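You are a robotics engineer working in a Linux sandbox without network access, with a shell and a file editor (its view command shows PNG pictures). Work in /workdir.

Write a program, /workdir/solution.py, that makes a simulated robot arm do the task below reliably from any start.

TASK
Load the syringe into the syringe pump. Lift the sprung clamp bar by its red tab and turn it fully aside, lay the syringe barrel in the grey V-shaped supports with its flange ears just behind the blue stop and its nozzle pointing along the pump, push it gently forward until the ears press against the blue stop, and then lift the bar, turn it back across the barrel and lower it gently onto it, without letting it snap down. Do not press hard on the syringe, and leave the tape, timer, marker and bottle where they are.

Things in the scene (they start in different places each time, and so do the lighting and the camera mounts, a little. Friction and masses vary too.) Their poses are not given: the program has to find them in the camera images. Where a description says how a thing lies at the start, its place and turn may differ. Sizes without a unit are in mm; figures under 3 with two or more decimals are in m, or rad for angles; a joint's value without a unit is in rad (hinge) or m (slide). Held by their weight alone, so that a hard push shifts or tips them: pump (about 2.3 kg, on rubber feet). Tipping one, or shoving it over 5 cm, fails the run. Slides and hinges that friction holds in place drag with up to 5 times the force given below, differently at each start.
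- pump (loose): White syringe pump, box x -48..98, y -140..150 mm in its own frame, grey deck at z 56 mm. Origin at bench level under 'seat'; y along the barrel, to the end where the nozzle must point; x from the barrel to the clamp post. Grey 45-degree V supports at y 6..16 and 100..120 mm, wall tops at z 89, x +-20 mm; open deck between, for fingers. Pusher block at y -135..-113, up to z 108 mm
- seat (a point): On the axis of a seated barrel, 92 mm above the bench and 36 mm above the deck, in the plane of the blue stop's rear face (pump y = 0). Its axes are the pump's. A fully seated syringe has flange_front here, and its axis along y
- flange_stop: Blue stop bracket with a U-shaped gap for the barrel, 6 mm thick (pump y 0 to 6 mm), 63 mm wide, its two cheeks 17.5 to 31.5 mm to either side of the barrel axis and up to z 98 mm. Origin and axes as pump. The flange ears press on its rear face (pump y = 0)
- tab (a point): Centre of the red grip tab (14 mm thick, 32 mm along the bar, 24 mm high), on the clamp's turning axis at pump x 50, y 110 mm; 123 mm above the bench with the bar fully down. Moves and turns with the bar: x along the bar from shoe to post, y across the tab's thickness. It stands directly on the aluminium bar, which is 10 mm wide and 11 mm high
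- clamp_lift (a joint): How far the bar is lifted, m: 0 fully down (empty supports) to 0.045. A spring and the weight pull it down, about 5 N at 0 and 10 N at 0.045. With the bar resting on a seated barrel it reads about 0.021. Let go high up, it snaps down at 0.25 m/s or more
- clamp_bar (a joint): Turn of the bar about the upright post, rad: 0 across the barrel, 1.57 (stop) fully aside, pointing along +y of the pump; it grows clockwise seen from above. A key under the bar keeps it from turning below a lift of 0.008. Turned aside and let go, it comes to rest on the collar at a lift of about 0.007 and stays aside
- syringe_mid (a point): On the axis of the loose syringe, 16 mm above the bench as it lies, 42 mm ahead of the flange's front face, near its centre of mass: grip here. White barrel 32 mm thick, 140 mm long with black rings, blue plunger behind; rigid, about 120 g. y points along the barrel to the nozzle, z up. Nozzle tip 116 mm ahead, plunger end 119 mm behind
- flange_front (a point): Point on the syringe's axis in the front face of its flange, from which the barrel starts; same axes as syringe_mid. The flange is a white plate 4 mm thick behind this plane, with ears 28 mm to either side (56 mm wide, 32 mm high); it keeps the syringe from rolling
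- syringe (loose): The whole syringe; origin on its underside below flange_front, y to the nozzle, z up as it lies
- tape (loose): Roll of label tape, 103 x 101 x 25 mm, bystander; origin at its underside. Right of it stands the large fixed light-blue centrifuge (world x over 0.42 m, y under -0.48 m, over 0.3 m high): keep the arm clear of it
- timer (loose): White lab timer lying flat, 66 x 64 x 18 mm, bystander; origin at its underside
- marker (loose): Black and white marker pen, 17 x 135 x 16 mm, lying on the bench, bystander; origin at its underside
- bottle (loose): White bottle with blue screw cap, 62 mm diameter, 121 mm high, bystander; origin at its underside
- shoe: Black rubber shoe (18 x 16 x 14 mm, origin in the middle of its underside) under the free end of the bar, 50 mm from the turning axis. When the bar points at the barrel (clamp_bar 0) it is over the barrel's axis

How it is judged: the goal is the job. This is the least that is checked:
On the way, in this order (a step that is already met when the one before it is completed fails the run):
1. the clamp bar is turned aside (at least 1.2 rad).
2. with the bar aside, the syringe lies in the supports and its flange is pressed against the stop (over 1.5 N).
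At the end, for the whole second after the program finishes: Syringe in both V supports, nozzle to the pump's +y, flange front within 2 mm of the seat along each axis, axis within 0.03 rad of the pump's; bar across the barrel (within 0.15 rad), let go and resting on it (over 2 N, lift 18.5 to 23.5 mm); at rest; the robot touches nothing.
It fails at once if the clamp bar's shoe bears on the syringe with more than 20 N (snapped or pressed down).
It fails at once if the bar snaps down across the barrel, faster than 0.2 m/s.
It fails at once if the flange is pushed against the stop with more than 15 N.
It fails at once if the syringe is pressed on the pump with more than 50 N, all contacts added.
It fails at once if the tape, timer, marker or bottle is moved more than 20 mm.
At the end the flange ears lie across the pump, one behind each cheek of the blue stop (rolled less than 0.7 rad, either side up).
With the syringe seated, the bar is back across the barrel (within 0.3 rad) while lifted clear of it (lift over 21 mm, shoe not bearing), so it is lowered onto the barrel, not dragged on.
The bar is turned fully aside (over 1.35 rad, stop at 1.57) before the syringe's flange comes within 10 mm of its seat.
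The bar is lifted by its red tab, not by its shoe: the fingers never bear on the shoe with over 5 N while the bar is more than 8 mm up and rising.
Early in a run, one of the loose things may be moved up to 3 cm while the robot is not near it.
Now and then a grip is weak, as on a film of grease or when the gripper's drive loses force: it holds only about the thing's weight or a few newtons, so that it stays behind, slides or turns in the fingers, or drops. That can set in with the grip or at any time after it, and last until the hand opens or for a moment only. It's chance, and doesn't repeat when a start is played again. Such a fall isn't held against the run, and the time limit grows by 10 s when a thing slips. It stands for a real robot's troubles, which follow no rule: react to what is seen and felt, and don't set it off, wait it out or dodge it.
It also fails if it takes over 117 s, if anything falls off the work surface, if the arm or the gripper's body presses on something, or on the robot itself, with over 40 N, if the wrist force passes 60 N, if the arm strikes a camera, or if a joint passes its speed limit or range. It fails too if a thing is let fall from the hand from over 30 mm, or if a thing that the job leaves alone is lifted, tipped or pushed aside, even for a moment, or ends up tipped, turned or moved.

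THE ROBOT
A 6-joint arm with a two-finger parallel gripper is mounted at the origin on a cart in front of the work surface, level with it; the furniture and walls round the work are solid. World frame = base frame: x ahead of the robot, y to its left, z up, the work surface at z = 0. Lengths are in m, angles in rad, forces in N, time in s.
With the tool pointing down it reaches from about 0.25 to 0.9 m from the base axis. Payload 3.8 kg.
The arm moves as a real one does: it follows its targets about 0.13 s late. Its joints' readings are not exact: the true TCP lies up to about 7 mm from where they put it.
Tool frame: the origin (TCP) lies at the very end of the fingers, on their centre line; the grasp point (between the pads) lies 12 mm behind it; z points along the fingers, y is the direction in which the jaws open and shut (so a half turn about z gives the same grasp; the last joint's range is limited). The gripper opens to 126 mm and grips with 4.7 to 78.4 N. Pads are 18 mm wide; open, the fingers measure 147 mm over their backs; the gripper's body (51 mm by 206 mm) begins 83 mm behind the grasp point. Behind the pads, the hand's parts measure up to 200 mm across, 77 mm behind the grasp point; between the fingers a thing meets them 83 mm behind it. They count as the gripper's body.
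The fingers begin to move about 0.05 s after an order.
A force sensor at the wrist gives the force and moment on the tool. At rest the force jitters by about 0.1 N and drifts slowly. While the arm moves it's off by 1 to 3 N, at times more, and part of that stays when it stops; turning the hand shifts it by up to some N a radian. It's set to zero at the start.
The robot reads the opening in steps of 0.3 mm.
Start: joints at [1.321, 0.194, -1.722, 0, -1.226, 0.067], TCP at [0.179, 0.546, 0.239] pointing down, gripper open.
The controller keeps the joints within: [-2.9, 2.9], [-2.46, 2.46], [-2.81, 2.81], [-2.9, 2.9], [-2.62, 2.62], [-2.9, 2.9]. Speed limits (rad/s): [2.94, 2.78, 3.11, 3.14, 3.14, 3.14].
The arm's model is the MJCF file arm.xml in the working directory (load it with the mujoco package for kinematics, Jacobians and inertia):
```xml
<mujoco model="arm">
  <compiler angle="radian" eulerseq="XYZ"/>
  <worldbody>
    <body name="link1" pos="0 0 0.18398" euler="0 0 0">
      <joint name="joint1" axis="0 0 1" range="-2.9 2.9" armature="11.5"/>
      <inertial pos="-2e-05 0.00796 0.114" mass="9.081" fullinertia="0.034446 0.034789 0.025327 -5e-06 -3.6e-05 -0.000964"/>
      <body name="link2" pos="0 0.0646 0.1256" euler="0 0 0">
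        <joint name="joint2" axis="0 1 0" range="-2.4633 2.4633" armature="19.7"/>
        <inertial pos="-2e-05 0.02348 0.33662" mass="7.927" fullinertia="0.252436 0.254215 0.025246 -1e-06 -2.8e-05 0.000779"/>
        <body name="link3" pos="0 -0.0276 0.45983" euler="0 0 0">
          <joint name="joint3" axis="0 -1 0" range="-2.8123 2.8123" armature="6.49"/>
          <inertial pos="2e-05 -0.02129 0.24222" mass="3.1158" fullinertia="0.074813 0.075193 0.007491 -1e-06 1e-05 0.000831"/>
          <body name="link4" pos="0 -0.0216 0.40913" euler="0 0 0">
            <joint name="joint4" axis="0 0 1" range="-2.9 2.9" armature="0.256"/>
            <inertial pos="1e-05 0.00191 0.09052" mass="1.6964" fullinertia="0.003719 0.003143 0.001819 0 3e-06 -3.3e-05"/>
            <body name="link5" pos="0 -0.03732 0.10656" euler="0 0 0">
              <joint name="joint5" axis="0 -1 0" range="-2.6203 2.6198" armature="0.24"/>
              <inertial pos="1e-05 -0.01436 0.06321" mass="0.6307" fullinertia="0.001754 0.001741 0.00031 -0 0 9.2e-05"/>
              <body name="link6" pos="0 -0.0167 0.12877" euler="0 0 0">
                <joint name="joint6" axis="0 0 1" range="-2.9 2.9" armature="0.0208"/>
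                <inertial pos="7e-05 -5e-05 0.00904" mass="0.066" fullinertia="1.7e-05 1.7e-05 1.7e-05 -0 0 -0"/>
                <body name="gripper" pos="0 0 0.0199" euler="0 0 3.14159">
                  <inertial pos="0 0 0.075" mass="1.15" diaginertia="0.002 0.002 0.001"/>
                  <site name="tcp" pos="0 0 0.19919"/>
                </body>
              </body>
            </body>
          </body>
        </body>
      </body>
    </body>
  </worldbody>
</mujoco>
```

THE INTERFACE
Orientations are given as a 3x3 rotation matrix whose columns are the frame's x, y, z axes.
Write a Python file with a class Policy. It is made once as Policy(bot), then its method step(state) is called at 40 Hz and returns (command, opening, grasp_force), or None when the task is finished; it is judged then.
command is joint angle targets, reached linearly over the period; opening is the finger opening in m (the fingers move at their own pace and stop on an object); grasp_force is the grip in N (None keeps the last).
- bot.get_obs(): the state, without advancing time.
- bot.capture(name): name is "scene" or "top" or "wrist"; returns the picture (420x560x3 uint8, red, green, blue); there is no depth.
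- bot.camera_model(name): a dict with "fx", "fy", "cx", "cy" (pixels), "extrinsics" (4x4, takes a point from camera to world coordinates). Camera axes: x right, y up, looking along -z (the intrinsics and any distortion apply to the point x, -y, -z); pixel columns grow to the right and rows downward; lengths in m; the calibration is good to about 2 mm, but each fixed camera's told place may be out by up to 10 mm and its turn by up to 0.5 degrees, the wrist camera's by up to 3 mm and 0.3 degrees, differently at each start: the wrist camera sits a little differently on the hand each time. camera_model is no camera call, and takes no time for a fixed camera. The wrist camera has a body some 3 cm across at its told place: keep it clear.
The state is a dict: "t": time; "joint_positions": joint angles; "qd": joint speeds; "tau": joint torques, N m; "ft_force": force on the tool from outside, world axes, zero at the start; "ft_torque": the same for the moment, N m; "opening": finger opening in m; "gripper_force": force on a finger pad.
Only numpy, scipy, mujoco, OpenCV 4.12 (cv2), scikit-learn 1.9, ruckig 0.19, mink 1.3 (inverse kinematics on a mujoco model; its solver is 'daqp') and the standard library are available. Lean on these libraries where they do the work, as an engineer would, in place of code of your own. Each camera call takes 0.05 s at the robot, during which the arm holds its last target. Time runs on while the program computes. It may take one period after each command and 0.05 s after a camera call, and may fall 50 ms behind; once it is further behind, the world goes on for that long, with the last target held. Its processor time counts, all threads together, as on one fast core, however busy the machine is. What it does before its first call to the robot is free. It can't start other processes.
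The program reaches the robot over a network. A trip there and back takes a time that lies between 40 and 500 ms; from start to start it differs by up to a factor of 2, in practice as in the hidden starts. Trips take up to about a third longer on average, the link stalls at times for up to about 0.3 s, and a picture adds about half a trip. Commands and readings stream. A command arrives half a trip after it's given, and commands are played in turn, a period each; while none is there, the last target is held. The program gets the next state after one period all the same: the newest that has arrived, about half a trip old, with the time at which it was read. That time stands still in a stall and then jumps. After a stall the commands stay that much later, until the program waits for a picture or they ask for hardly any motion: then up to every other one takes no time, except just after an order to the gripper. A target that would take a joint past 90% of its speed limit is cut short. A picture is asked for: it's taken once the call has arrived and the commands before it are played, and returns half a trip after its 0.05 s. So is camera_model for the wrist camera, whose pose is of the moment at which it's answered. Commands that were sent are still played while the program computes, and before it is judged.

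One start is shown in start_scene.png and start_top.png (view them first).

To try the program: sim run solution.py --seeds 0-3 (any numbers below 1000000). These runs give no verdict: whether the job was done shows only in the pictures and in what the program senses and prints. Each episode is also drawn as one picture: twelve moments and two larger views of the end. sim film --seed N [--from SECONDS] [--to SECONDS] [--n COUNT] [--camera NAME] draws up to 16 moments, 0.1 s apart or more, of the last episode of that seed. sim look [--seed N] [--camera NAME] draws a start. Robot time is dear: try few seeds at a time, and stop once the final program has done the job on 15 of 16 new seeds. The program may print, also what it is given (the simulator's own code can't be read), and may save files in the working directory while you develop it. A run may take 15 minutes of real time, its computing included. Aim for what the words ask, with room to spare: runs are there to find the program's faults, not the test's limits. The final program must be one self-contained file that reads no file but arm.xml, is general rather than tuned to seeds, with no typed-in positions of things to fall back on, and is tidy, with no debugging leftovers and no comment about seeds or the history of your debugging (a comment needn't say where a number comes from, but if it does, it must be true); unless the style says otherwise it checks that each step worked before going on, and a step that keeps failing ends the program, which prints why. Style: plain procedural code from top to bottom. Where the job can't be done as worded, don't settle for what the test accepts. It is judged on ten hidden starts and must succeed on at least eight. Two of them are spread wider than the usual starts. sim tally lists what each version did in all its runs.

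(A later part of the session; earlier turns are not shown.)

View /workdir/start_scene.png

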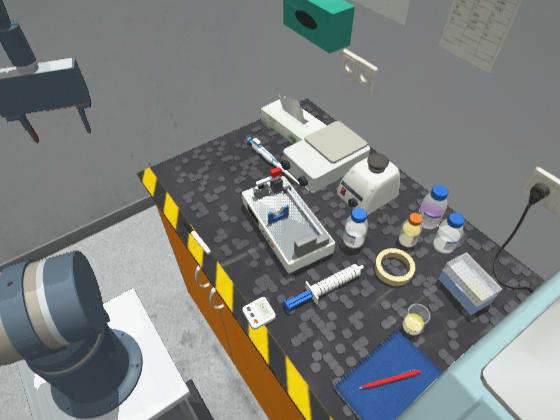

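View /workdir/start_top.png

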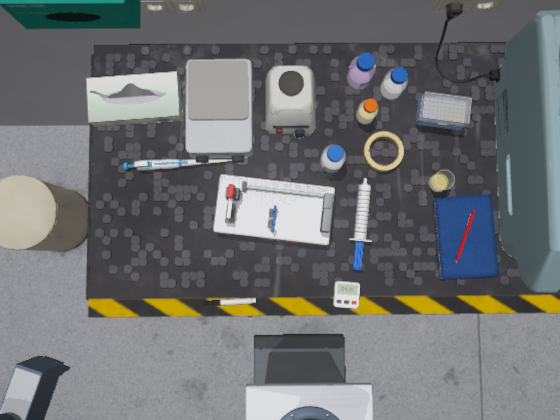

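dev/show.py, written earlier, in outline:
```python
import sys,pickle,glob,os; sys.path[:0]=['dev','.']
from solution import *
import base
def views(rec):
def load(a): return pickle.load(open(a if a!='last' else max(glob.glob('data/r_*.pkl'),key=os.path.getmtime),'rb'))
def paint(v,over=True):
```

```bash
cd /workdir; cat > dev/ident2.py <<'E'
import sys; sys.path.insert(0,'dev')
from show import *
m=base.model; d=mujoco.MjData(m); kp=np.array([3900,5900,2600,600,600,0]); rows=[]
for f in sorted(glob.glob('data/r_*.pkl')):
    L=load(f)['log']
    if len(L)<500: continue
    t=np.array([l[2]['t'] for l in L]); c=np.array([l[1][0] for l in L]); q=np.array([l[2]['joint_positions'] for l in L]); tau=np.array([l[2]['tau'] for l in L]); F=np.array([l[2]['ft_force'] for l in L]); Q=np.array([l[2]['ft_torque'] for l in L]); g=np.array([l[2]['gripper_force'] for l in L])
    i=20
    while i<len(L)-8:
        w=slice(i,i+6); r=[]
        if t[i+5]-t[i]<.16 and t[i+5]-t[i]>.1 and g[i]>1:
            for j in range(5):
                e=(c[w,j]-q[w,j]).mean()
                if np.ptp(c[i-16:i+6,j])<2e-5 and np.ptp(q[w,j])<9e-5 and abs(e)>1.2e-4 and np.ptp(q[w,1:3],axis=0).max()<3e-4:
                    r.append((j+1,round(e*1e3,2),round(np.polyfit(t[w],tau[w,j],1)[0]/(4*kp[j]*e),2)))
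        if r and norm(F[w].mean(0))>4:
            d.qpos[:]=q[i]; mujoco.mj_forward(m,d); J=np.zeros((3,6)); Jr=np.zeros((3,6)); mujoco.mj_jacSite(m,d,J,Jr,0)
            Fm=F[w].mean(0); Qm=Q[w].mean(0)
            rows.append((norm(Fm),f[-8:-4],t[i],Fm,Qm,J.T@Fm,r)); i+=24
        else: i+=2
np.set_printoptions(precision=1,floatmode='fixed',sign=' ')
for r in sorted(rows,key=lambda r:r[0]): print('%.1f %s %5.1f'%r[:3],r[3],'lat %.1f'%norm(r[3][:2]),'Q %.2f'%norm(r[4]),r[5][:5],[(a,float(b),float(c)) for a,b,c in r[6]])
E
python dev/ident2.py
```

```text
4.0 8043  54.9 [ 2.0  0.3  3.5] lat 2.0 Q 0.42 [ 0.0 -2.3  2.6 -0.2  0.6] [(1, 0.31, 1.0)]
4.3 8043  75.3 [ 3.5  0.3 -2.4] lat 3.5 Q 0.92 [-0.3  0.8  1.1 -0.2  1.2] [(1, -0.69, 0.95), (4, -0.51, 1.36)]
4.3 8043  67.6 [ 0.3 -4.2  0.0] lat 4.3 Q 0.83 [-2.3  0.0 -0.1 -1.2 -0.0] [(4, 1.09, 1.25), (5, -0.2, 1.13)]
4.4 6148  46.8 [-0.0 -4.4 -0.1] lat 4.4 Q 0.99 [-2.5  0.3 -0.8 -1.2 -0.4] [(2, 0.46, 0.93), (3, 0.32, 0.94), (4, -0.23, 1.4)]
4.5 9897  51.0 [-0.9  4.4  0.5] lat 4.5 Q 0.80 [ 2.8 -0.5  0.8  1.3  0.4] [(4, -0.25, 1.07)]
4.6 9610  50.8 [-0.7 -4.5 -0.1] lat 4.6 Q 0.90 [-2.5  0.5 -1.3 -1.1 -0.7] [(4, -0.23, 1.2)]
4.7 6148  15.8 [ 2.7  3.8 -0.0] lat 4.7 Q 1.35 [ 1.6 -0.7  2.5  0.6  1.4] [(1, -0.57, 1.0)]
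4.9 8966  69.5 [ 0.3 -1.0  4.8] lat 1.1 Q 0.05 [-0.6 -2.7  1.9 -0.6 -0.1] [(1, -0.34, 0.97)]
5.0 8966   6.7 [ 0.4  5.0 -0.0] lat 5.0 Q 1.06 [ 2.9 -0.3  1.1  1.3  0.6] [(2, -0.15, 0.51)]
5.0 9610  51.4 [-0.7 -5.0 -0.1] lat 5.0 Q 0.98 [-2.7  0.5 -1.3 -1.2 -0.7] [(4, -0.23, 1.18)]
5.1 8043  27.7 [ 0.7 -5.0  0.3] lat 5.1 Q 1.07 [-3.0 -0.0 -0.4 -1.5 -0.3] [(1, -0.4, 1.0), (3, 0.3, 0.95), (4, -0.43, 1.12)]
5.1 6148  36.7 [-1.6  0.8  4.8] lat 1.8 Q 0.17 [ 0.7 -2.5  1.2  0.2 -0.4] [(4, -0.36, 0.99)]
5.1 8966  88.3 [ 4.3 -2.2 -1.5] lat 4.9 Q 1.21 [-2.0  0.3  1.4 -1.0  1.2] [(1, -0.18, 0.82), (4, 0.27, 1.21)]
5.5 8966  41.2 [ 2.6  4.5 -1.9] lat 5.2 Q 1.62 [ 2.4  0.5  1.5  1.0  1.3] [(4, -0.17, -0.14)]
5.6 8966  79.9 [ 0.8 -5.5  0.8] lat 5.5 Q 1.03 [-3.0 -0.5  0.4 -1.6  0.0] [(4, 0.15, 0.45)]
6.0 6148  47.4 [ 0.2 -6.0 -0.0] lat 6.0 Q 1.33 [-3.4  0.3 -0.8 -1.6 -0.4] [(4, -0.21, -0.1)]
6.0 9610  58.7 [ 5.0 -0.3 -3.4] lat 5.0 Q 1.39 [-1.4  1.4  1.1 -0.7  1.5] [(1, -0.39, 0.66)]
6.4 8043  68.2 [ 0.4 -6.4 -0.0] lat 6.4 Q 1.27 [-3.5  0.0 -0.1 -1.8 -0.1] [(4, 1.14, -0.01)]
6.7 8043   6.3 [ 1.3 -6.5  1.0] lat 6.7 Q 1.52 [-4.0 -0.5  0.0 -2.0 -0.2] [(3, 0.26, 0.6), (4, -0.28, 0.86)]
6.9 9897  37.1 [-1.2  1.0  6.7] lat 1.6 Q 0.25 [ 0.8 -3.6  2.3  0.1 -0.3] [(2, -0.31, 0.8), (3, -0.44, 0.21), (5, 0.88, 1.13)]
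6.9 8043  21.9 [ 3.2  4.2 -4.4] lat 5.3 Q 1.01 [ 2.0  1.9  0.7  1.0  1.5] [(1, -0.18, -0.04), (4, -0.53, -0.07)]
7.4 8043  84.4 [ 3.5  2.7 -5.9] lat 4.4 Q 1.31 [ 1.1  2.8 -0.1  0.6  1.4] [(1, 0.39, 0.7)]
7.5 8043  21.2 [ 3.0  4.4 -5.2] lat 5.3 Q 1.03 [ 2.1  2.4  0.3  1.1  1.4] [(1, -0.19, -0.0), (4, -0.53, 0.11)]
7.5 8043  20.5 [ 3.1  4.1 -5.5] lat 5.1 Q 1.04 [ 2.0  2.5  0.2  1.0  1.4] [(1, -0.18, -0.02), (4, -0.54, -0.03)]
7.7 8966  80.5 [ 2.8 -7.2  0.6] lat 7.7 Q 1.47 [-3.9 -0.7  1.5 -2.1  0.6] [(4, 0.19, 0.37)]
7.8 8043  19.9 [ 3.3  4.2 -5.7] lat 5.3 Q 1.04 [ 2.0  2.6  0.2  1.0  1.5] [(1, -0.18, -0.03), (4, -0.54, 0.05)]
7.8 8043  19.3 [ 3.3  4.1 -5.8] lat 5.2 Q 1.04 [ 1.9  2.7  0.1  1.0  1.5] [(1, -0.17, -0.1), (4, -0.53, -0.01)]
7.8 8966  25.9 [-6.0 -3.3 -3.8] lat 6.8 Q 1.46 [-1.1  3.6 -5.8 -0.0 -2.3] [(1, -0.39, 0.0)]
7.9 8043  18.0 [ 3.3  4.1 -5.9] lat 5.3 Q 1.06 [ 2.0  2.8  0.0  1.0  1.5] [(1, -0.17, 0.04), (4, -0.54, 0.13)]
7.9 8966  39.4 [ 2.7  4.2 -6.2] lat 5.0 Q 1.56 [ 2.2  3.2 -0.5  1.2  1.3] [(4, -0.19, 0.34)]
7.9 8966  38.8 [ 2.6  4.2 -6.2] lat 4.9 Q 1.56 [ 2.2  3.2 -0.6  1.2  1.3] [(4, -0.2, -0.12)]
8.0 8043  16.8 [ 3.4  4.0 -6.0] lat 5.2 Q 1.06 [ 1.9  2.9 -0.0  1.0  1.5] [(1, -0.17, -0.05), (4, -0.54, -0.13)]
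8.0 8043  18.6 [ 3.4  4.1 -5.9] lat 5.3 Q 1.05 [ 1.9  2.8  0.1  1.0  1.5] [(1, -0.17, 0.01), (4, -0.54, 0.09)]
8.0 6148  13.4 [ 4.2  3.1 -6.0] lat 5.3 Q 1.37 [ 0.9  2.8  0.4  0.5  1.8] [(1, -0.55, 0.01)]
8.0 6148  15.2 [ 3.7  3.9 -5.9] lat 5.4 Q 1.47 [ 1.4  2.8  0.4  0.7  1.7] [(1, -0.55, -0.02), (4, -0.12, -0.79)]
8.0 8043  17.4 [ 3.4  4.2 -5.9] lat 5.4 Q 1.05 [ 2.0  2.8  0.1  1.0  1.5] [(1, -0.17, 0.06), (4, -0.54, -0.04)]
8.0 8966  40.6 [ 3.5  4.5 -5.6] lat 5.7 Q 1.74 [ 2.3  2.7  0.3  1.1  1.6] [(4, -0.19, -0.13)]
8.0 9610  20.1 [-7.0 -3.8 -1.3] lat 7.9 Q 1.52 [-0.6  2.3 -5.3  0.2 -2.8] [(1, -0.7, 0.01)]
8.0 9897  21.5 [ 4.6  3.0 -5.9] lat 5.4 Q 1.59 [ 0.7  2.7  0.6  0.3  1.9] [(2, 0.4, 0.02), (3, -1.64, 0.0), (5, -2.14, 0.02)]
8.1 8966  33.9 [-1.1  0.4 -8.0] lat 1.2 Q 0.33 [ 0.4  5.1 -4.2  0.6 -0.3] [(4, -0.13, 1.58)]
8.1 8966 105.4 [-5.1 -3.2 -5.4] lat 6.0 Q 1.42 [-1.2  4.3 -5.9 -0.1 -2.0] [(1, -0.19, 0.05), (4, 0.16, -0.33)]
8.1 9897  20.9 [ 4.6  2.9 -6.0] lat 5.4 Q 1.60 [ 0.6  2.8  0.6  0.3  1.9] [(2, 0.43, 0.15), (3, -1.65, 0.02), (5, -2.11, -0.01)]
8.1 6148  14.7 [ 3.7  3.9 -6.1] lat 5.4 Q 1.47 [ 1.4  2.9  0.3  0.7  1.7] [(1, -0.57, -0.0)]
8.1 6148  14.0 [ 4.3  3.3 -6.0] lat 5.4 Q 1.39 [ 0.9  2.9  0.5  0.5  1.8] [(1, -0.55, -0.01)]
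8.2 8966  23.4 [-5.2 -3.2 -5.5] lat 6.1 Q 1.39 [-1.1  4.4 -6.1 -0.0 -2.1] [(1, -0.38, -0.04)]
8.2 8966  40.0 [ 3.7  4.6 -5.8] lat 5.9 Q 1.74 [ 2.3  2.7  0.4  1.1  1.7] [(4, -0.19, -0.03)]
8.3 8966  24.1 [-5.5 -3.2 -5.3] lat 6.3 Q 1.39 [-1.1  4.4 -6.2  0.0 -2.2] [(1, -0.39, 0.02)]
8.3 6148  62.6 [ 3.0  5.8 -5.1] lat 6.5 Q 1.71 [ 2.7  2.3  0.7  1.3  1.8] [(4, -0.84, -0.02)]
8.3 6148   7.6 [ 2.5 -7.9  0.5] lat 8.3 Q 1.83 [-5.2 -0.1 -0.4 -2.5 -0.4] [(1, -0.44, -0.01), (4, 0.14, 0.01)]
8.3 8043  16.2 [ 3.3  4.2 -6.4] lat 5.3 Q 1.06 [ 2.0  3.1 -0.1  1.1  1.5] [(1, -0.18, -0.01), (4, -0.54, -0.01)]
8.3 8043  15.6 [ 3.4  4.0 -6.4] lat 5.3 Q 1.06 [ 1.9  3.1 -0.1  1.0  1.5] [(1, -0.17, -0.05), (4, -0.54, 0.04)]
8.3 8966  22.8 [-5.2 -3.3 -5.6] lat 6.2 Q 1.38 [-1.1  4.5 -6.2 -0.0 -2.1] [(1, -0.38, -0.01)]
8.3 6148  62.0 [ 3.3  3.3 -6.9] lat 4.7 Q 1.41 [ 1.2  3.6 -0.5  0.7  1.5] [(4, -1.33, -0.04)]
8.3 8966  19.7 [-4.6 -3.5 -6.0] lat 5.8 Q 1.33 [-1.4  4.6 -6.0 -0.2 -1.9] [(1, -0.37, 0.01)]
8.4 6148  61.4 [ 3.1  3.0 -7.2] lat 4.3 Q 1.33 [ 1.0  3.9 -0.8  0.7  1.4] [(4, -1.32, 1.28)]
8.4 8966  24.7 [-5.6 -3.2 -5.4] lat 6.4 Q 1.40 [-1.1  4.5 -6.3  0.0 -2.2] [(1, -0.38, -0.01)]
8.4 8966  21.0 [-4.9 -3.3 -6.0] lat 5.9 Q 1.35 [-1.2  4.6 -6.1 -0.1 -2.0] [(1, -0.37, 0.02)]
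8.4 8966  25.3 [-5.7 -3.3 -5.3] lat 6.6 Q 1.42 [-1.1  4.4 -6.3  0.0 -2.2] [(1, -0.39, -0.0)]
8.4 8966   7.7 [ 6.4  4.6 -3.0] lat 7.9 Q 1.64 [ 1.7  0.4  3.4  0.6  2.6] [(1, -0.43, 0.24), (4, -0.13, -0.05)]
8.5 8966  21.6 [-5.2 -3.3 -5.8] lat 6.1 Q 1.35 [-1.2  4.6 -6.2 -0.0 -2.1] [(1, -0.38, -0.0)]
8.5 8966  22.2 [-5.2 -3.4 -5.8] lat 6.2 Q 1.37 [-1.2  4.6 -6.2 -0.0 -2.1] [(1, -0.38, 0.02)]
8.5 9897   9.3 [-3.4 -2.2 -7.5] lat 4.1 Q 0.67 [-0.5  5.4 -5.8  0.3 -1.4] [(2, -0.14, 0.28)]
8.5 8043  15.0 [ 3.6  4.0 -6.6] lat 5.4 Q 1.06 [ 1.9  3.2 -0.2  1.0  1.6] [(1, -0.17, 0.03), (4, -0.54, 0.1)]
8.5 8966  20.3 [-4.8 -3.5 -6.1] lat 5.9 Q 1.33 [-1.3  4.7 -6.2 -0.1 -2.0] [(1, -0.38, 0.02)]
8.5 8966  19.1 [-4.7 -3.3 -6.3] lat 5.8 Q 1.32 [-1.3  4.8 -6.2 -0.1 -1.9] [(1, -0.38, 0.01)]
8.5 8966  17.2 [-4.6 -3.0 -6.5] lat 5.5 Q 1.29 [-1.1  4.9 -6.1  0.0 -1.9] [(1, -0.38, 0.02)]
8.6 8043  36.8 [ 4.1  5.1 -5.5] lat 6.6 Q 1.58 [ 2.4  2.3  0.9  1.2  1.9] [(4, -0.67, 0.0)]
8.6 8043  81.4 [ 3.3  2.4 -7.6] lat 4.1 Q 1.17 [ 0.9  3.9 -1.1  0.6  1.3] [(1, 0.39, 0.98)]
8.6 8966  91.5 [ 2.4  2.4 -8.0] lat 3.4 Q 1.21 [ 1.1  4.5 -1.9  0.8  1.1] [(1, -0.24, -0.01), (2, -8.19, -0.0), (3, 6.04, 0.0), (5, -5.4, -0.0)]
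8.7 8966  18.4 [-4.7 -3.3 -6.5] lat 5.8 Q 1.31 [-1.2  4.9 -6.2 -0.0 -1.9] [(1, -0.38, 0.0)]
8.7 8966  17.8 [-4.8 -3.0 -6.6] lat 5.6 Q 1.30 [-1.0  5.0 -6.3  0.0 -1.9] [(1, -0.37, 0.02)]
8.7 8966  16.6 [-4.4 -3.2 -6.8] lat 5.4 Q 1.28 [-1.2  5.0 -6.2 -0.0 -1.8] [(1, -0.37, 0.01)]
8.7 8966  92.1 [ 2.1 -0.9 -8.4] lat 2.3 Q 0.95 [-0.8  4.9 -2.8 -0.1  0.6] [(1, -0.22, -0.06), (2, -8.19, -0.0), (3, 6.09, -0.0), (4, 0.16, -0.06), (5, -4.83, -0.0)]
8.8 8966  15.9 [-4.3 -3.2 -7.0] lat 5.4 Q 1.26 [-1.2  5.1 -6.2 -0.1 -1.8] [(1, -0.38, -0.01)]
8.8 8043  82.0 [ 3.8  2.5 -7.5] lat 4.6 Q 1.34 [ 0.9  3.8 -0.7  0.6  1.5] [(1, 0.4, 1.03)]
8.8 8043  34.4 [ 3.6  4.9 -6.4] lat 6.1 Q 1.51 [ 2.3  3.0  0.1  1.2  1.7] [(4, -0.67, -0.06)]
8.9 9610  62.2 [ 1.7  0.7 -8.7] lat 1.8 Q 1.07 [-0.0  5.3 -2.9  0.3  0.7] [(1, -0.42, -0.02), (2, -7.9, -0.0), (3, 5.99, 0.0), (4, -0.3, -0.02), (5, -6.13, 0.0)]
8.9 9610  18.9 [-5.7 -3.1 -6.0] lat 6.5 Q 1.20 [-0.5  5.1 -6.6  0.4 -2.3] [(1, -0.69, -0.01)]
8.9 9610  19.5 [-5.6 -3.3 -6.0] lat 6.5 Q 1.22 [-0.6  5.1 -6.6  0.3 -2.3] [(1, -0.69, 0.0), (4, -0.12, -0.47)]
8.9 8043  35.6 [ 4.3  4.8 -6.1] lat 6.5 Q 1.60 [ 2.2  2.6  0.7  1.1  1.9] [(4, -0.66, -0.07)]
8.9 6148   6.6 [ 1.1 -8.7  1.4] lat 8.8 Q 1.89 [-5.4 -0.3 -1.1 -2.5 -0.9] [(1, -0.43, 0.07), (3, 0.34, 0.05), (4, 0.14, -0.13)]
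8.9 8966  37.8 [ 2.0  4.0 -7.7] lat 4.5 Q 1.50 [ 2.1  4.3 -1.7  1.3  1.1] [(4, -0.2, 1.1)]
8.9 8043  36.2 [ 4.2  5.1 -6.0] lat 6.6 Q 1.60 [ 2.3  2.6  0.7  1.2  1.9] [(4, -0.66, 0.06)]
9.0 9610  18.3 [-5.8 -3.2 -6.1] lat 6.6 Q 1.19 [-0.5  5.1 -6.7  0.3 -2.3] [(1, -0.7, 0.01), (4, -0.12, -0.51)]
9.0 8966  35.5 [-3.4  2.5 -7.9] lat 4.3 Q 1.13 [ 2.0  5.3 -5.1  1.5 -0.9] [(2, -0.19, 0.0), (4, -0.22, 0.25), (5, 1.03, -0.01)]
9.0 9610  15.9 [-5.2 -3.1 -6.7] lat 6.1 Q 1.16 [-0.6  5.4 -6.6  0.3 -2.1] [(1, -0.71, -0.0)]
9.0 9610  17.7 [-5.6 -3.4 -6.2] lat 6.6 Q 1.18 [-0.7  5.2 -6.7  0.3 -2.3] [(1, -0.69, 0.0)]
9.0 8966  36.1 [-1.6  3.9 -8.0] lat 4.2 Q 1.41 [ 2.6  5.1 -3.9  1.7 -0.1] [(2, -0.18, 0.01), (3, -1.06, -0.21), (4, -0.26, 0.26), (5, 0.9, -0.04)]
9.1 9610  76.2 [-5.6 -4.4 -5.6] lat 7.1 Q 1.51 [-1.3  4.9 -6.6 -0.0 -2.4] [(1, -0.39, -0.02), (4, -0.29, -0.09)]
9.1 8966 103.6 [-4.6 -2.9 -7.3] lat 5.4 Q 1.31 [-1.1  5.4 -6.4  0.0 -1.8] [(1, -0.19, -0.01), (4, 0.16, -0.0)]
9.1 9610  61.6 [ 1.3  1.3 -8.9] lat 1.9 Q 1.14 [ 0.5  5.5 -3.1  0.6  0.6] [(1, -0.43, -0.0), (2, -7.9, -0.0), (3, 5.99, 0.0), (4, -0.33, -0.01), (5, -6.65, -0.0)]
9.1 8966 103.0 [-4.5 -2.8 -7.4] lat 5.3 Q 1.31 [-1.1  5.5 -6.4  0.0 -1.8] [(1, -0.2, -0.03), (4, 0.16, 0.36)]
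9.1 8966  90.9 [ 3.5  2.6 -8.0] lat 4.4 Q 1.38 [ 1.1  4.3 -1.2  0.7  1.5] [(1, -0.24, 0.02), (2, -8.18, -0.0), (3, 6.01, -0.0), (5, -5.96, 0.01)]
9.1 8966 104.8 [-4.8 -2.8 -7.2] lat 5.6 Q 1.32 [-1.0  5.4 -6.5  0.1 -1.9] [(1, -0.2, 0.01), (4, 0.16, -0.14)]
9.1 8043   9.5 [-4.6 -2.1 -7.6] lat 5.0 Q 1.06 [-0.6  5.4 -6.4  0.3 -1.7] [(1, -0.84, 0.23), (4, -0.47, 0.41)]
9.1 8043  82.6 [ 4.3  2.5 -7.6] lat 5.0 Q 1.48 [ 0.8  3.7 -0.5  0.6  1.7] [(1, 0.39, 0.01)]
9.1 6148   9.5 [-5.0  0.2 -7.6] lat 5.0 Q 1.01 [ 1.3  5.5 -6.1  1.2 -1.6] [(1, -0.56, -0.01), (3, 0.4, -0.0), (4, -0.18, 0.26), (5, 1.39, 0.01)]
9.1 8966 104.2 [-4.7 -2.9 -7.3] lat 5.6 Q 1.31 [-1.1  5.4 -6.5  0.1 -1.9] [(1, -0.19, -0.0), (4, 0.16, -0.17)]
9.2 8966 100.6 [-4.4 -3.0 -7.5] lat 5.3 Q 1.29 [-1.2  5.5 -6.4  0.0 -1.8] [(1, -0.2, -0.01), (4, 0.16, -0.24)]
9.2 8966 102.4 [-4.7 -2.9 -7.4] lat 5.5 Q 1.30 [-1.1  5.5 -6.5  0.1 -1.9] [(1, -0.2, -0.09), (4, 0.16, 0.56)]
9.2 8966 101.8 [-4.5 -2.9 -7.5] lat 5.4 Q 1.30 [-1.1  5.5 -6.5  0.0 -1.8] [(1, -0.2, 0.05), (4, 0.15, -0.4)]
9.2 8043  13.1 [-4.9 -1.9 -7.5] lat 5.3 Q 1.22 [-0.4  5.5 -6.6  0.4 -1.9] [(1, -0.85, 0.0), (4, -0.47, 0.02)]
9.2 8966 100.0 [-4.5 -2.9 -7.5] lat 5.3 Q 1.28 [-1.1  5.5 -6.5  0.0 -1.8] [(1, -0.2, -0.06), (4, 0.16, -0.56)]
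9.2 9610  12.3 [-5.0 -2.9 -7.2] lat 5.7 Q 1.09 [-0.5  5.7 -6.7  0.4 -2.0] [(1, -0.7, 0.01), (4, -0.12, -0.05)]
9.2 8966 101.2 [-4.4 -2.9 -7.6] lat 5.3 Q 1.29 [-1.1  5.6 -6.4  0.0 -1.8] [(1, -0.2, -0.04), (4, 0.16, -0.68)]
9.2 8043  83.2 [ 4.6  2.9 -7.5] lat 5.4 Q 1.54 [ 1.0  3.6 -0.2  0.6  1.8] [(1, 0.39, 0.02)]
9.2 8966  36.7 [ 0.4  4.5 -8.0] lat 4.6 Q 1.56 [ 2.7  4.7 -2.6  1.6  0.6] [(2, -0.17, 0.02), (3, -1.74, 0.01), (4, -0.24, 0.08), (5, 0.77, -0.04)]
9.2 9897  45.4 [ 1.9 -3.2  8.5] lat 3.7 Q 0.93 [-2.1 -5.0  4.0 -1.4  0.3] [(1, 8.85, -0.0), (2, 1.34, 0.0), (3, 2.09, 0.0), (4, 1.56, 0.02), (5, -0.96, -0.03)]
9.3 9610  15.3 [-5.2 -3.2 -7.0] lat 6.1 Q 1.14 [-0.6  5.6 -6.8  0.3 -2.1] [(1, -0.69, 0.0)]
9.3 9610  16.5 [-5.6 -3.2 -6.7] lat 6.4 Q 1.16 [-0.6  5.5 -6.9  0.3 -2.2] [(1, -0.7, -0.02), (4, -0.12, 0.07)]
9.3 8043  13.7 [-5.1 -2.1 -7.4] lat 5.6 Q 1.24 [-0.5  5.5 -6.7  0.4 -2.0] [(1, -0.85, -0.0), (4, -0.49, -0.02)]
9.3 8043  35.0 [ 4.4  5.0 -6.5] lat 6.7 Q 1.61 [ 2.3  2.8  0.6  1.2  2.0] [(4, -0.67, -0.18)]
9.3 8043  10.1 [-4.8 -2.1 -7.7] lat 5.3 Q 1.10 [-0.5  5.5 -6.6  0.3 -1.8] [(1, -0.85, 0.01), (4, -0.48, 0.1)]
9.3 9610  17.1 [-5.6 -3.5 -6.6] lat 6.6 Q 1.17 [-0.7  5.5 -6.9  0.3 -2.3] [(1, -0.7, -0.0), (4, -0.12, 1.16)]
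9.3 8966  97.6 [-4.4 -2.9 -7.7] lat 5.2 Q 1.25 [-1.1  5.6 -6.5  0.0 -1.8] [(1, -0.2, 0.02), (4, 0.16, -0.08)]
9.3 9610  12.9 [-5.0 -2.9 -7.3] lat 5.8 Q 1.09 [-0.5  5.7 -6.8  0.4 -2.0] [(1, -0.69, 0.02), (2, 8.43, -0.0), (3, -6.47, -0.0), (5, 10.31, -0.01)]
9.3 9610  14.7 [-5.2 -3.3 -7.0] lat 6.1 Q 1.13 [-0.7  5.6 -6.8  0.3 -2.1] [(1, -0.7, 0.01), (4, -0.12, 0.15)]
9.3 8043  33.8 [ 4.2  5.0 -6.6] lat 6.6 Q 1.65 [ 2.3  3.0  0.4  1.2  1.9] [(4, -0.66, 0.04)]
9.4 8966  98.8 [-4.5 -3.0 -7.7] lat 5.4 Q 1.27 [-1.2  5.6 -6.5  0.0 -1.8] [(1, -0.2, 0.01), (4, 0.16, -0.36)]
9.4 6148  10.1 [-3.9  4.3 -7.4] lat 5.8 Q 1.49 [ 3.4  4.9 -4.4  2.1 -0.6] [(1, -0.61, -0.01), (3, -0.49, -0.04), (4, -0.26, -0.17), (5, 1.25, -0.03)]
9.4 8966  99.4 [-4.5 -2.9 -7.7] lat 5.4 Q 1.26 [-1.1  5.6 -6.5  0.1 -1.8] [(1, -0.19, 0.0), (4, 0.16, -0.12)]
9.4 9897  44.8 [ 0.3 -3.4  8.7] lat 3.4 Q 0.83 [-1.9 -4.8  3.0 -1.3 -0.3] [(4, 1.56, -0.02)]
9.4 8043  83.8 [ 4.8  3.0 -7.4] lat 5.7 Q 1.62 [ 1.1  3.5 -0.0  0.6  1.9] [(1, 0.39, -0.03)]
9.4 8043   8.9 [-4.5 -1.9 -8.0] lat 4.9 Q 0.97 [-0.5  5.6 -6.5  0.4 -1.7] [(1, -0.85, 1.01), (4, -0.47, 1.38)]
9.4 8966  98.2 [-4.4 -2.8 -7.8] lat 5.2 Q 1.26 [-1.1  5.7 -6.5  0.1 -1.8] [(1, -0.2, -0.04), (4, 0.16, -0.18)]
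9.4 8966  13.8 [-4.5 -3.4 -7.5] lat 5.7 Q 1.29 [-1.4  5.4 -6.6 -0.1 -1.9] [(1, -0.38, 0.0)]
9.4 9897  11.2 [-4.8 -3.0 -7.5] lat 5.7 Q 1.15 [-0.7  5.7 -6.7  0.3 -1.9] [(1, -0.4, 0.02), (2, 1.87, -0.0), (3, 0.13, -0.03), (5, 3.08, -0.01)]
9.4 9897  10.6 [-4.8 -3.0 -7.5] lat 5.7 Q 1.16 [-0.7  5.7 -6.8  0.3 -2.0] [(1, -0.39, -0.06), (2, 1.87, -0.02)]
9.4 8966  14.7 [-4.8 -3.4 -7.4] lat 5.9 Q 1.34 [-1.3  5.4 -6.7 -0.0 -2.0] [(1, -0.38, 0.01)]
9.4 8043   8.3 [-4.3 -1.9 -8.1] lat 4.7 Q 0.97 [-0.5  5.7 -6.5  0.4 -1.6] [(1, -0.85, 1.01), (4, -0.47, 1.41), (5, 0.87, 1.03)]
9.4 9610  13.5 [-5.1 -3.0 -7.3] lat 5.9 Q 1.09 [-0.5  5.8 -6.8  0.4 -2.1] [(1, -0.7, -0.01), (4, -0.12, -0.78)]
9.4 8043  10.7 [-4.9 -2.3 -7.7] lat 5.4 Q 1.12 [-0.6  5.6 -6.7  0.3 -1.9] [(1, -0.85, -0.01), (4, -0.47, 0.12)]
9.4 8043  30.3 [-4.6  0.5 -8.2] lat 4.6 Q 0.92 [ 0.9  5.6 -6.2  1.1 -1.5] [(1, -0.48, 0.0), (4, -0.65, -0.05), (5, 1.36, 0.04)]
9.5 8043  14.4 [ 4.3  4.7 -7.0] lat 6.3 Q 1.22 [ 2.1  3.3  0.2  1.1  1.9] [(1, -0.18, 0.19), (4, -0.54, 0.02)]
9.5 9897  14.0 [-5.0 -3.2 -7.4] lat 5.9 Q 1.25 [-0.7  5.6 -6.8  0.3 -2.0] [(2, 1.92, -0.02), (5, 3.83, -0.06)]
9.5 9610  14.1 [-5.1 -3.0 -7.4] lat 5.9 Q 1.09 [-0.6  5.8 -6.8  0.3 -2.1] [(1, -0.69, -0.01), (4, -0.12, 0.0)]
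9.5 8043  11.3 [-4.9 -2.2 -7.8] lat 5.4 Q 1.15 [-0.6  5.6 -6.7  0.3 -1.9] [(1, -0.86, -0.0), (4, -0.48, 0.11)]
9.5 8043  12.5 [-4.8 -2.2 -7.9] lat 5.2 Q 1.21 [-0.6  5.7 -6.7  0.3 -1.8] [(1, -0.85, -0.0), (4, -0.48, 0.02)]
9.5 9897  13.0 [-5.1 -3.2 -7.4] lat 6.0 Q 1.25 [-0.7  5.6 -6.9  0.3 -2.1] [(1, 0.4, 0.01), (3, -5.09, -0.0), (5, 4.57, -0.02)]
9.5 8043  29.7 [-4.4 -1.9 -8.2] lat 4.8 Q 1.00 [-0.4  5.7 -6.5  0.4 -1.6] [(1, -0.45, 0.98), (2, -0.13, 0.17), (4, -0.6, 1.28), (5, 1.4, 1.01)]
9.5 8966  34.9 [-5.4 -1.1 -7.7] lat 5.6 Q 1.11 [ 0.1  5.7 -6.8  0.7 -1.9] [(2, -0.2, 0.04), (3, 0.46, 0.01), (4, -0.14, -0.07), (5, 1.16, -0.05)]
9.5 9897  12.3 [-5.0 -3.3 -7.4] lat 6.0 Q 1.24 [-0.8  5.7 -6.9  0.2 -2.1] [(1, 0.39, -0.04), (3, -5.09, 0.01), (5, 4.57, 0.02)]
9.5 9897  43.6 [-1.2 -3.3  8.9] lat 3.5 Q 0.85 [-1.6 -4.6  2.2 -1.1 -0.8] [(4, 1.41, 0.09)]
9.5 8966  12.7 [-4.8 -2.9 -7.7] lat 5.6 Q 1.20 [-1.0  5.6 -6.7  0.1 -1.9] [(1, -0.38, 0.02)]
9.5 9897  14.6 [-5.1 -3.3 -7.4] lat 6.0 Q 1.25 [-0.8  5.7 -6.9  0.3 -2.1] [(2, 1.92, 0.0), (3, -2.48, -0.01), (5, 3.83, 0.02)]
9.6 9897  15.2 [-5.0 -3.2 -7.4] lat 6.0 Q 1.25 [-0.7  5.7 -6.9  0.3 -2.1] [(2, 1.91, 0.0), (3, -2.48, 0.01), (5, 3.84, 0.0)]
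9.6 9897  44.2 [ 0.1 -3.3  9.0] lat 3.3 Q 0.83 [-1.8 -4.9  3.1 -1.2 -0.3] [(4, 1.57, -0.02)]
9.6 8043  30.9 [-3.1  4.4 -7.9] lat 5.4 Q 1.38 [ 3.0  5.0 -4.5  2.0 -0.5] [(1, -0.51, 0.01), (4, -0.74, -0.02), (5, 1.25, 0.01)]
9.6 8966  13.2 [-4.8 -3.3 -7.7] lat 5.8 Q 1.24 [-1.2  5.6 -6.8  0.0 -1.9] [(1, -0.38, 0.03)]
9.6 8043  11.9 [-4.9 -2.2 -8.0] lat 5.4 Q 1.18 [-0.6  5.7 -6.8  0.3 -1.9] [(1, -0.85, -0.0), (4, -0.48, 0.03)]
9.7 8966  15.3 [-5.2 -3.4 -7.4] lat 6.2 Q 1.43 [-1.3  5.5 -6.9 -0.0 -2.1] [(1, -0.37, 0.01)]
9.7 9610  10.8 [-0.1  5.5 -8.0] lat 5.5 Q 1.74 [ 3.3  4.8 -2.3  1.9  0.8] [(1, -0.79, -0.01), (2, -0.16, 0.0), (3, -0.62, -0.01), (4, -0.24, -0.12), (5, 1.68, 0.03)]
9.7 8966  11.4 [-4.4 -3.0 -8.1] lat 5.4 Q 1.14 [-1.1  5.7 -6.7  0.1 -1.8] [(1, -0.39, -0.01)]
9.7 9897  52.7 [-4.8  0.5 -8.4] lat 4.9 Q 0.66 [ 1.4  6.0 -6.3  1.3 -1.4] [(4, -0.25, 1.45), (5, 2.17, 0.38)]
9.7 8966  12.1 [-4.5 -3.1 -8.0] lat 5.5 Q 1.17 [-1.1  5.7 -6.7  0.1 -1.8] [(1, -0.4, -0.01)]
9.7 6148   8.9 [-5.0 -2.8 -7.9] lat 5.7 Q 1.03 [-0.5  5.9 -7.0  0.4 -2.0] [(1, -0.53, 0.08), (5, 1.44, 0.13)]
9.7 8966   9.7 [-4.5 -3.1 -8.1] lat 5.4 Q 1.13 [-1.1  5.7 -6.7  0.0 -1.8] [(1, -0.39, 0.01)]
9.8 9610  61.0 [ 2.8  2.9 -8.9] lat 4.1 Q 1.45 [ 1.1  5.1 -1.9  0.8  1.3] [(1, -0.44, 0.03), (2, -7.89, 0.0), (3, 5.92, -0.0), (4, -0.35, -0.11), (5, -6.73, -0.0)]
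9.8 8966   9.1 [-4.5 -3.1 -8.1] lat 5.4 Q 1.14 [-1.1  5.7 -6.8  0.1 -1.8] [(1, -0.38, -0.01), (2, -0.58, -0.01), (3, 1.44, 0.01), (5, 2.36, 0.01)]
9.8 9610   9.6 [-4.5  2.0 -8.4] lat 4.9 Q 1.15 [ 2.3  6.0 -5.7  1.6 -1.1] [(1, -0.76, 0.01), (2, -0.19, -0.01), (3, 0.16, 1.38), (4, -0.24, -0.18), (5, 1.96, 0.04)]
9.8 9610   8.9 [-2.6 -3.0 -9.0] lat 3.9 Q 0.54 [-1.1  6.4 -6.2  0.0 -1.2] [(1, -0.69, 0.01), (2, -0.19, 0.03), (3, 0.75, 0.01), (5, 2.02, -0.0)]
9.8 8966  10.3 [-4.5 -3.1 -8.1] lat 5.5 Q 1.13 [-1.2  5.8 -6.8  0.0 -1.8] [(1, -0.37, -0.01)]
9.8 8966  10.9 [-4.5 -3.1 -8.1] lat 5.4 Q 1.13 [-1.2  5.8 -6.8  0.0 -1.8] [(1, -0.38, 0.0)]
9.8 8966  94.0 [-4.4 -3.0 -8.2] lat 5.3 Q 1.20 [-1.2  5.9 -6.8  0.0 -1.8] [(1, -0.19, 0.01), (4, 0.16, 0.13)]
9.8 8966  94.6 [-4.5 -3.0 -8.2] lat 5.4 Q 1.22 [-1.2  5.9 -6.8  0.0 -1.8] [(1, -0.21, -0.0), (2, 8.49, 0.0), (3, -5.7, 0.0), (4, 0.14, 0.29), (5, 11.87, -0.0)]
9.8 8966  95.8 [-4.5 -3.0 -8.2] lat 5.4 Q 1.21 [-1.2  6.0 -6.8  0.0 -1.8] [(1, -0.19, -0.01), (4, 0.15, -0.18)]
9.9 9897  56.3 [-3.7 -4.2 -8.1] lat 5.6 Q 1.06 [-1.6  5.9 -6.7 -0.2 -1.8] [(1, 1.34, 0.0), (4, -0.13, -0.52)]
9.9 9610  11.7 [-0.2  5.6 -8.1] lat 5.6 Q 1.73 [ 3.4  4.9 -2.4  1.9  0.8] [(1, -0.78, 0.01), (4, -0.25, -0.17)]
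9.9 8966  95.2 [-4.5 -3.0 -8.3] lat 5.4 Q 1.21 [-1.2  6.0 -6.8  0.0 -1.8] [(1, -0.2, 0.03), (4, 0.16, 0.02)]
9.9 9897  56.9 [-4.5 -3.4 -8.1] lat 5.7 Q 0.99 [-0.9  6.0 -7.0  0.2 -1.9] [(1, 1.34, 0.0), (4, -0.17, -0.1)]
9.9 6148  56.8 [-5.2 -0.9 -8.4] lat 5.3 Q 0.90 [ 0.7  6.1 -6.8  1.0 -1.8] [(1, 0.13, 0.58), (3, 0.13, 0.47), (4, -1.31, 0.79), (5, 1.1, 0.61)]
9.9 9897  58.7 [-4.9 -3.2 -8.0] lat 5.9 Q 1.20 [-0.7  6.0 -7.1  0.3 -2.0] [(1, 1.34, 0.01), (2, 9.05, 0.0), (3, -6.36, 0.0), (4, -0.19, -0.05), (5, 11.34, 0.0)]
9.9 6148  55.8 [-4.6  0.7 -8.8] lat 4.6 Q 0.56 [ 1.5  6.1 -6.3  1.3 -1.3] [(4, -1.36, 1.24), (5, 1.02, 0.42)]
9.9 9897  53.3 [-5.7 -1.8 -7.9] lat 6.0 Q 0.86 [ 0.3  5.9 -7.1  0.8 -2.1] [(3, 0.36, -0.04), (4, -0.21, 0.16), (5, 2.23, -0.01)]
9.9 9897  15.8 [-5.4 -1.3 -8.2] lat 5.6 Q 1.18 [ 0.5  6.1 -7.0  0.9 -1.9] [(2, 1.93, -0.0), (3, -2.49, -0.0), (4, -0.14, 0.07), (5, 3.81, 0.01)]
9.9 6148  57.4 [-5.1 -2.0 -8.3] lat 5.4 Q 0.87 [-0.0  6.1 -7.0  0.6 -1.9] [(1, 0.13, -0.04), (4, -1.3, 0.01), (5, 1.09, 0.04)]
10.0 8966  97.0 [-5.2 -3.0 -8.0] lat 6.0 Q 1.41 [-1.1  5.9 -7.1  0.1 -2.0] [(1, -0.2, -0.06), (4, 0.16, -0.34)]
10.0 9897  58.1 [-5.0 -3.2 -8.0] lat 5.9 Q 1.21 [-0.7  6.0 -7.1  0.3 -2.1] [(1, 1.34, 0.0), (2, 9.05, -0.0), (3, -6.38, 0.0), (4, -0.18, 0.14), (5, 11.34, 0.01)]
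10.0 8966  96.4 [-4.9 -3.1 -8.2] lat 5.8 Q 1.32 [-1.2  6.0 -7.0  0.1 -1.9] [(1, -0.2, -0.05), (4, 0.16, 0.2)]
10.0 8043  32.1 [-0.7  5.8 -8.1] lat 5.9 Q 1.60 [ 3.5  4.6 -3.0  2.1  0.4] [(1, -0.52, -0.0), (2, 0.27, -0.07), (3, -1.92, -0.0), (4, -0.74, -0.03), (5, 1.09, 0.04)]
10.0 9897   5.6 [ 1.5 -9.8  1.6] lat 9.9 Q 2.18 [-6.1 -0.5 -1.0 -2.8 -1.0] [(2, -0.8, 0.0), (4, 0.17, -0.39), (5, 0.13, 0.22)]
10.0 8966  90.3 [ 4.9  2.7 -8.3] lat 5.6 Q 1.56 [ 0.9  4.3 -0.5  0.6  1.9] [(1, -0.24, -0.01), (2, -8.18, 0.0), (3, 5.97, 0.0), (5, -6.54, -0.01)]
10.1 9897   6.8 [ 1.4 -9.8  1.7] lat 9.9 Q 2.17 [-6.1 -0.5 -1.0 -2.8 -1.0] [(2, -0.79, -0.0), (4, 0.18, -0.01), (5, 0.13, 0.15)]
10.1 9897   6.2 [ 1.4 -9.9  1.6] lat 10.0 Q 2.17 [-6.1 -0.5 -1.0 -2.8 -1.0] [(2, -0.79, -0.01), (4, 0.18, 0.12), (5, 0.13, 0.4)]
10.1 8043  33.0 [-0.7  5.9 -8.2] lat 5.9 Q 1.57 [ 3.5  4.7 -3.0  2.1  0.4] [(1, -0.52, -0.0), (4, -0.75, 0.07)]
10.1 9897   7.8 [ 1.4 -9.9  1.7] lat 10.0 Q 2.17 [-6.1 -0.5 -1.1 -2.8 -1.0] [(4, 0.18, 0.35)]
10.1 9897  53.9 [-3.9 -4.6 -8.2] lat 6.0 Q 1.18 [-1.8  6.0 -6.9 -0.2 -1.9] [(3, 0.34, 0.05), (5, 2.22, 0.03)]
10.2 9610  75.7 [-5.2 -4.1 -7.7] lat 6.6 Q 1.37 [-1.2  6.1 -7.3  0.1 -2.3] [(1, -0.39, -0.01), (4, -0.29, -0.22)]
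10.2 9897  16.4 [-4.1  5.0 -7.9] lat 6.5 Q 1.64 [ 3.9  5.2 -4.5  2.3 -0.5] [(2, 1.94, 0.0), (3, -2.67, 0.0), (4, -0.27, 0.07), (5, 3.58, 0.0)]
10.2 9897  57.5 [-5.0 -3.2 -8.3] lat 6.0 Q 1.12 [-0.7  6.2 -7.3  0.3 -2.1] [(1, 1.34, 0.0), (4, -0.18, -0.05)]
10.2 9610  10.2 [-3.1  4.8 -8.5] lat 5.8 Q 1.57 [ 3.7  5.6 -4.3  2.2 -0.2] [(1, -0.78, -0.02), (2, -0.17, -0.0), (4, -0.28, 0.08), (5, 1.84, 0.02)]
10.3 9610  59.5 [ 3.2  3.5 -9.1] lat 4.8 Q 1.51 [ 1.3  5.2 -1.6  0.9  1.6] [(1, -0.45, -0.03), (4, -0.33, 0.01)]
10.3 9610  75.0 [-5.1 -4.2 -7.9] lat 6.6 Q 1.37 [-1.3  6.2 -7.4  0.1 -2.2] [(1, -0.4, 0.0), (4, -0.29, -0.28)]
10.3 9610  60.4 [ 3.3  3.6 -9.1] lat 4.9 Q 1.53 [ 1.3  5.1 -1.5  0.9  1.6] [(1, -0.44, -0.01), (2, -7.89, 0.0), (3, 5.89, 0.0), (4, -0.33, 0.2), (5, -7.26, -0.0)]
10.4 9610  71.5 [-5.0 -3.9 -8.2] lat 6.3 Q 1.33 [-1.1  6.4 -7.4  0.1 -2.2] [(1, -0.4, 0.02), (4, -0.29, -0.07)]
10.4 9897  16.9 [-0.3  7.2 -7.5] lat 7.2 Q 1.95 [ 4.3  4.2 -1.7  2.3  1.0] [(2, 1.96, 0.0), (3, -2.83, -0.0), (4, -0.28, -0.42), (5, 3.37, -0.0)]
10.4 9610  74.5 [-5.0 -4.2 -8.2] lat 6.5 Q 1.36 [-1.3  6.4 -7.4  0.1 -2.2] [(1, -0.39, 0.01), (4, -0.29, -0.05)]
10.4 9897  17.6 [ 2.2  6.6 -7.8] lat 6.9 Q 1.85 [ 3.4  4.1 -0.7  1.8  1.7] [(2, 1.97, -0.0), (3, -2.9, -0.01), (4, -0.2, -0.36), (5, 3.28, 0.0)]
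10.5 9610   8.3 [-2.5 -5.5 -8.6] lat 6.0 Q 1.04 [-2.7  6.3 -6.6 -0.7 -1.6] [(1, -0.66, 0.01), (2, -0.2, 0.11), (3, 0.78, 0.02), (5, 2.05, -0.01)]
10.5 8043  31.5 [-2.2  6.4 -8.0] lat 6.8 Q 1.73 [ 4.0  4.8 -3.7  2.4 -0.1] [(1, -0.53, -0.03), (2, 0.2, 0.17), (4, -0.77, 0.07), (5, 1.14, -0.03)]
10.5 9897  18.1 [ 2.3  6.7 -7.8] lat 7.1 Q 1.85 [ 3.4  4.1 -0.6  1.8  1.7] [(4, -0.2, 0.02)]
10.5 9610  73.8 [-5.3 -4.0 -8.2] lat 6.6 Q 1.35 [-1.1  6.4 -7.5  0.1 -2.3] [(1, -0.41, 0.01), (4, -0.28, -0.19)]
10.5 9610  72.0 [-5.2 -3.9 -8.3] lat 6.5 Q 1.33 [-1.1  6.5 -7.5  0.2 -2.2] [(1, -0.39, 0.01), (4, -0.29, 0.01)]
10.5 8043  76.2 [-4.0  0.7 -9.7] lat 4.1 Q 0.62 [ 1.0  6.3 -6.5  1.1 -1.2] [(1, 0.39, 0.74), (4, -0.62, 1.24)]
10.5 8966  89.2 [ 5.0  3.0 -8.8] lat 5.8 Q 1.66 [ 1.1  4.6 -0.7  0.7  2.0] [(1, -0.25, -0.03), (3, 5.97, 0.05)]
10.5 9610  68.5 [-4.5 -3.8 -8.8] lat 5.9 Q 1.30 [-1.2  6.6 -7.3  0.1 -2.0] [(1, -0.39, -0.01), (4, -0.3, -0.09)]
10.6 9897  55.7 [-2.2 -5.9 -8.4] lat 6.3 Q 1.40 [-3.0  6.0 -6.5 -0.8 -1.6] [(1, 1.38, -0.0)]
10.6 9610  69.0 [-4.6 -3.8 -8.7] lat 6.0 Q 1.30 [-1.2  6.6 -7.4  0.1 -2.0] [(1, -0.4, -0.01), (4, -0.3, -0.0)]
10.6 6148  58.0 [-4.5 -4.4 -8.5] lat 6.3 Q 1.15 [-1.5  6.3 -7.4 -0.1 -2.1] [(1, 0.16, 0.06), (4, -1.22, -0.02), (5, 1.09, 0.01)]
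10.6 9897  55.1 [-2.2 -6.0 -8.5] lat 6.4 Q 1.39 [-3.0  6.1 -6.5 -0.9 -1.6] [(1, 1.38, -0.0), (3, 0.32, -0.02), (5, 2.17, 0.02)]
10.6 9610  70.8 [-4.7 -4.0 -8.6] lat 6.2 Q 1.32 [-1.2  6.6 -7.5  0.1 -2.1] [(1, -0.39, 0.04), (4, -0.3, 0.35)]
10.6 9610  69.7 [-4.9 -3.8 -8.6] lat 6.2 Q 1.30 [-1.1  6.6 -7.5  0.2 -2.1] [(1, -0.39, -0.01), (4, -0.3, -0.01)]
10.6 9610  72.7 [-5.0 -4.0 -8.5] lat 6.5 Q 1.33 [-1.2  6.6 -7.6  0.1 -2.2] [(1, -0.4, -0.02), (4, -0.29, -0.19)]
10.7 9610  73.2 [-5.2 -4.3 -8.3] lat 6.8 Q 1.34 [-1.3  6.5 -7.6  0.1 -2.3] [(1, -0.38, 0.02), (4, -0.29, 0.12)]
10.7 9610  67.8 [-4.7 -3.7 -8.8] lat 6.0 Q 1.29 [-1.0  6.7 -7.5  0.2 -2.0] [(1, -0.41, 0.01), (4, -0.29, 0.04)]
10.7 9610  70.2 [-4.8 -4.0 -8.7] lat 6.3 Q 1.32 [-1.3  6.7 -7.6  0.1 -2.1] [(1, -0.4, -0.0), (4, -0.31, -0.2)]
10.8 9610  64.2 [-4.7 -3.8 -9.0] lat 6.0 Q 1.23 [-1.2  6.8 -7.6  0.1 -2.1] [(1, -0.4, 0.01), (4, -0.29, -0.07)]
10.9 8043  77.1 [-4.2 -1.2 -9.9] lat 4.4 Q 0.79 [-0.1  6.6 -7.1  0.6 -1.5] [(1, 0.41, 0.38), (2, -0.15, 0.34), (4, -0.58, 0.44), (5, 1.27, 0.36)]
10.9 9610  64.8 [-4.7 -3.8 -9.0] lat 6.1 Q 1.24 [-1.2  6.8 -7.6  0.1 -2.1] [(1, -0.4, 0.0), (2, 8.74, 0.0), (3, -6.2, -0.0), (4, -0.29, 0.09), (5, 11.1, 0.0)]
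10.9 8043  77.7 [-3.7 -3.0 -9.8] lat 4.7 Q 0.91 [-1.2  6.5 -7.1  0.0 -1.5] [(1, 0.44, -0.01), (2, -0.15, -0.05), (4, -0.54, 0.02), (5, 1.27, -0.05)]
10.9 9897  54.5 [-3.3 -6.1 -8.4] lat 7.0 Q 1.27 [-2.8  6.2 -7.1 -0.7 -1.9] [(3, 0.33, -0.03), (5, 2.2, 0.0)]
10.9 9610  65.3 [-4.7 -3.8 -9.1] lat 6.0 Q 1.25 [-1.2  6.9 -7.6  0.1 -2.1] [(1, -0.4, 0.01), (4, -0.3, 0.12)]
11.0 9610  66.0 [-4.7 -3.8 -9.1] lat 6.0 Q 1.24 [-1.2  6.9 -7.6  0.1 -2.1] [(1, -0.39, -0.01), (4, -0.29, 0.02)]
11.0 6148  58.6 [-1.8 -7.0 -8.3] lat 7.2 Q 1.48 [-3.7  5.9 -6.5 -1.2 -1.6] [(1, 0.19, 0.04), (4, -1.17, -0.01), (5, 1.06, 0.07)]
11.0 9610  66.7 [-4.9 -4.1 -9.0] lat 6.3 Q 1.36 [-1.3  6.8 -7.7  0.1 -2.2] [(1, -0.4, 0.03), (4, -0.29, 0.15)]
11.0 6148  12.3 [ 0.6  7.5 -8.0] lat 7.6 Q 1.95 [ 4.3  4.4 -1.4  2.3  1.3] [(1, -0.61, 0.01), (4, -0.26, 0.03)]
11.1 9610  67.2 [-5.3 -4.2 -8.8] lat 6.7 Q 1.43 [-1.2  6.8 -7.9  0.1 -2.3] [(1, -0.4, 0.01), (4, -0.29, 0.1)]
11.1 8966  93.2 [-4.8 -4.3 -9.1] lat 6.5 Q 1.13 [-1.9  6.6 -7.6 -0.3 -2.0] [(1, -0.19, -0.01), (4, 0.18, 0.02)]
11.2 6148  10.7 [-2.5  7.5 -7.9] lat 7.9 Q 1.95 [ 5.0  4.8 -3.0  2.8  0.3] [(1, -0.64, 0.02), (3, -1.21, 0.01), (4, -0.3, -0.15), (5, 1.07, -0.01)]
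11.3 6148  11.3 [ 0.3  7.9 -8.1] lat 7.9 Q 1.92 [ 4.5  4.5 -1.5  2.4  1.2] [(1, -0.63, 0.0), (3, -1.89, -0.0), (4, -0.26, 0.07), (5, 0.98, -0.01)]
11.4 9897  40.4 [-5.1  0.3 10.2] lat 5.1 Q 0.95 [ 0.9 -4.7  1.1  0.3 -1.6] [(3, -0.39, 0.16), (5, 1.58, 0.07)]
11.4 6148  59.7 [-1.7 -6.7 -9.1] lat 6.9 Q 1.52 [-3.5  6.4 -6.7 -1.1 -1.5] [(1, 0.2, 0.02), (4, -1.16, -0.06)]
11.5 9897  41.0 [-5.2  0.3 10.3] lat 5.2 Q 0.96 [ 0.9 -4.8  1.1  0.3 -1.7] [(5, 1.56, 0.07)]
11.7 8043  79.9 [-1.2 -6.8 -9.5] lat 6.9 Q 1.54 [-3.8  6.1 -6.2 -1.3 -1.1] [(1, 0.49, 0.02), (4, 0.21, 0.38)]
11.8 8043  78.3 [ -3.2  -5.3 -10.0] lat 6.2 Q 1.27 [-2.6  6.7 -7.3 -0.7 -1.6] [(1, 0.47, 0.01), (2, -0.14, -0.02), (4, -0.47, -0.07), (5, 1.27, -0.02)]
11.8 8043  78.9 [ -2.3  -5.9 -10.0] lat 6.3 Q 1.38 [-3.1  6.6 -6.9 -0.9 -1.4] [(1, 0.47, 0.01), (2, -0.14, 0.03), (4, 0.19, 0.47), (5, 1.23, -0.0)]
12.1 9610  63.4 [-4.9 -4.9 -9.9] lat 6.9 Q 1.14 [-1.7  7.5 -8.4 -0.1 -2.3] [(1, -0.39, 0.02), (4, -0.29, 0.13)]
```

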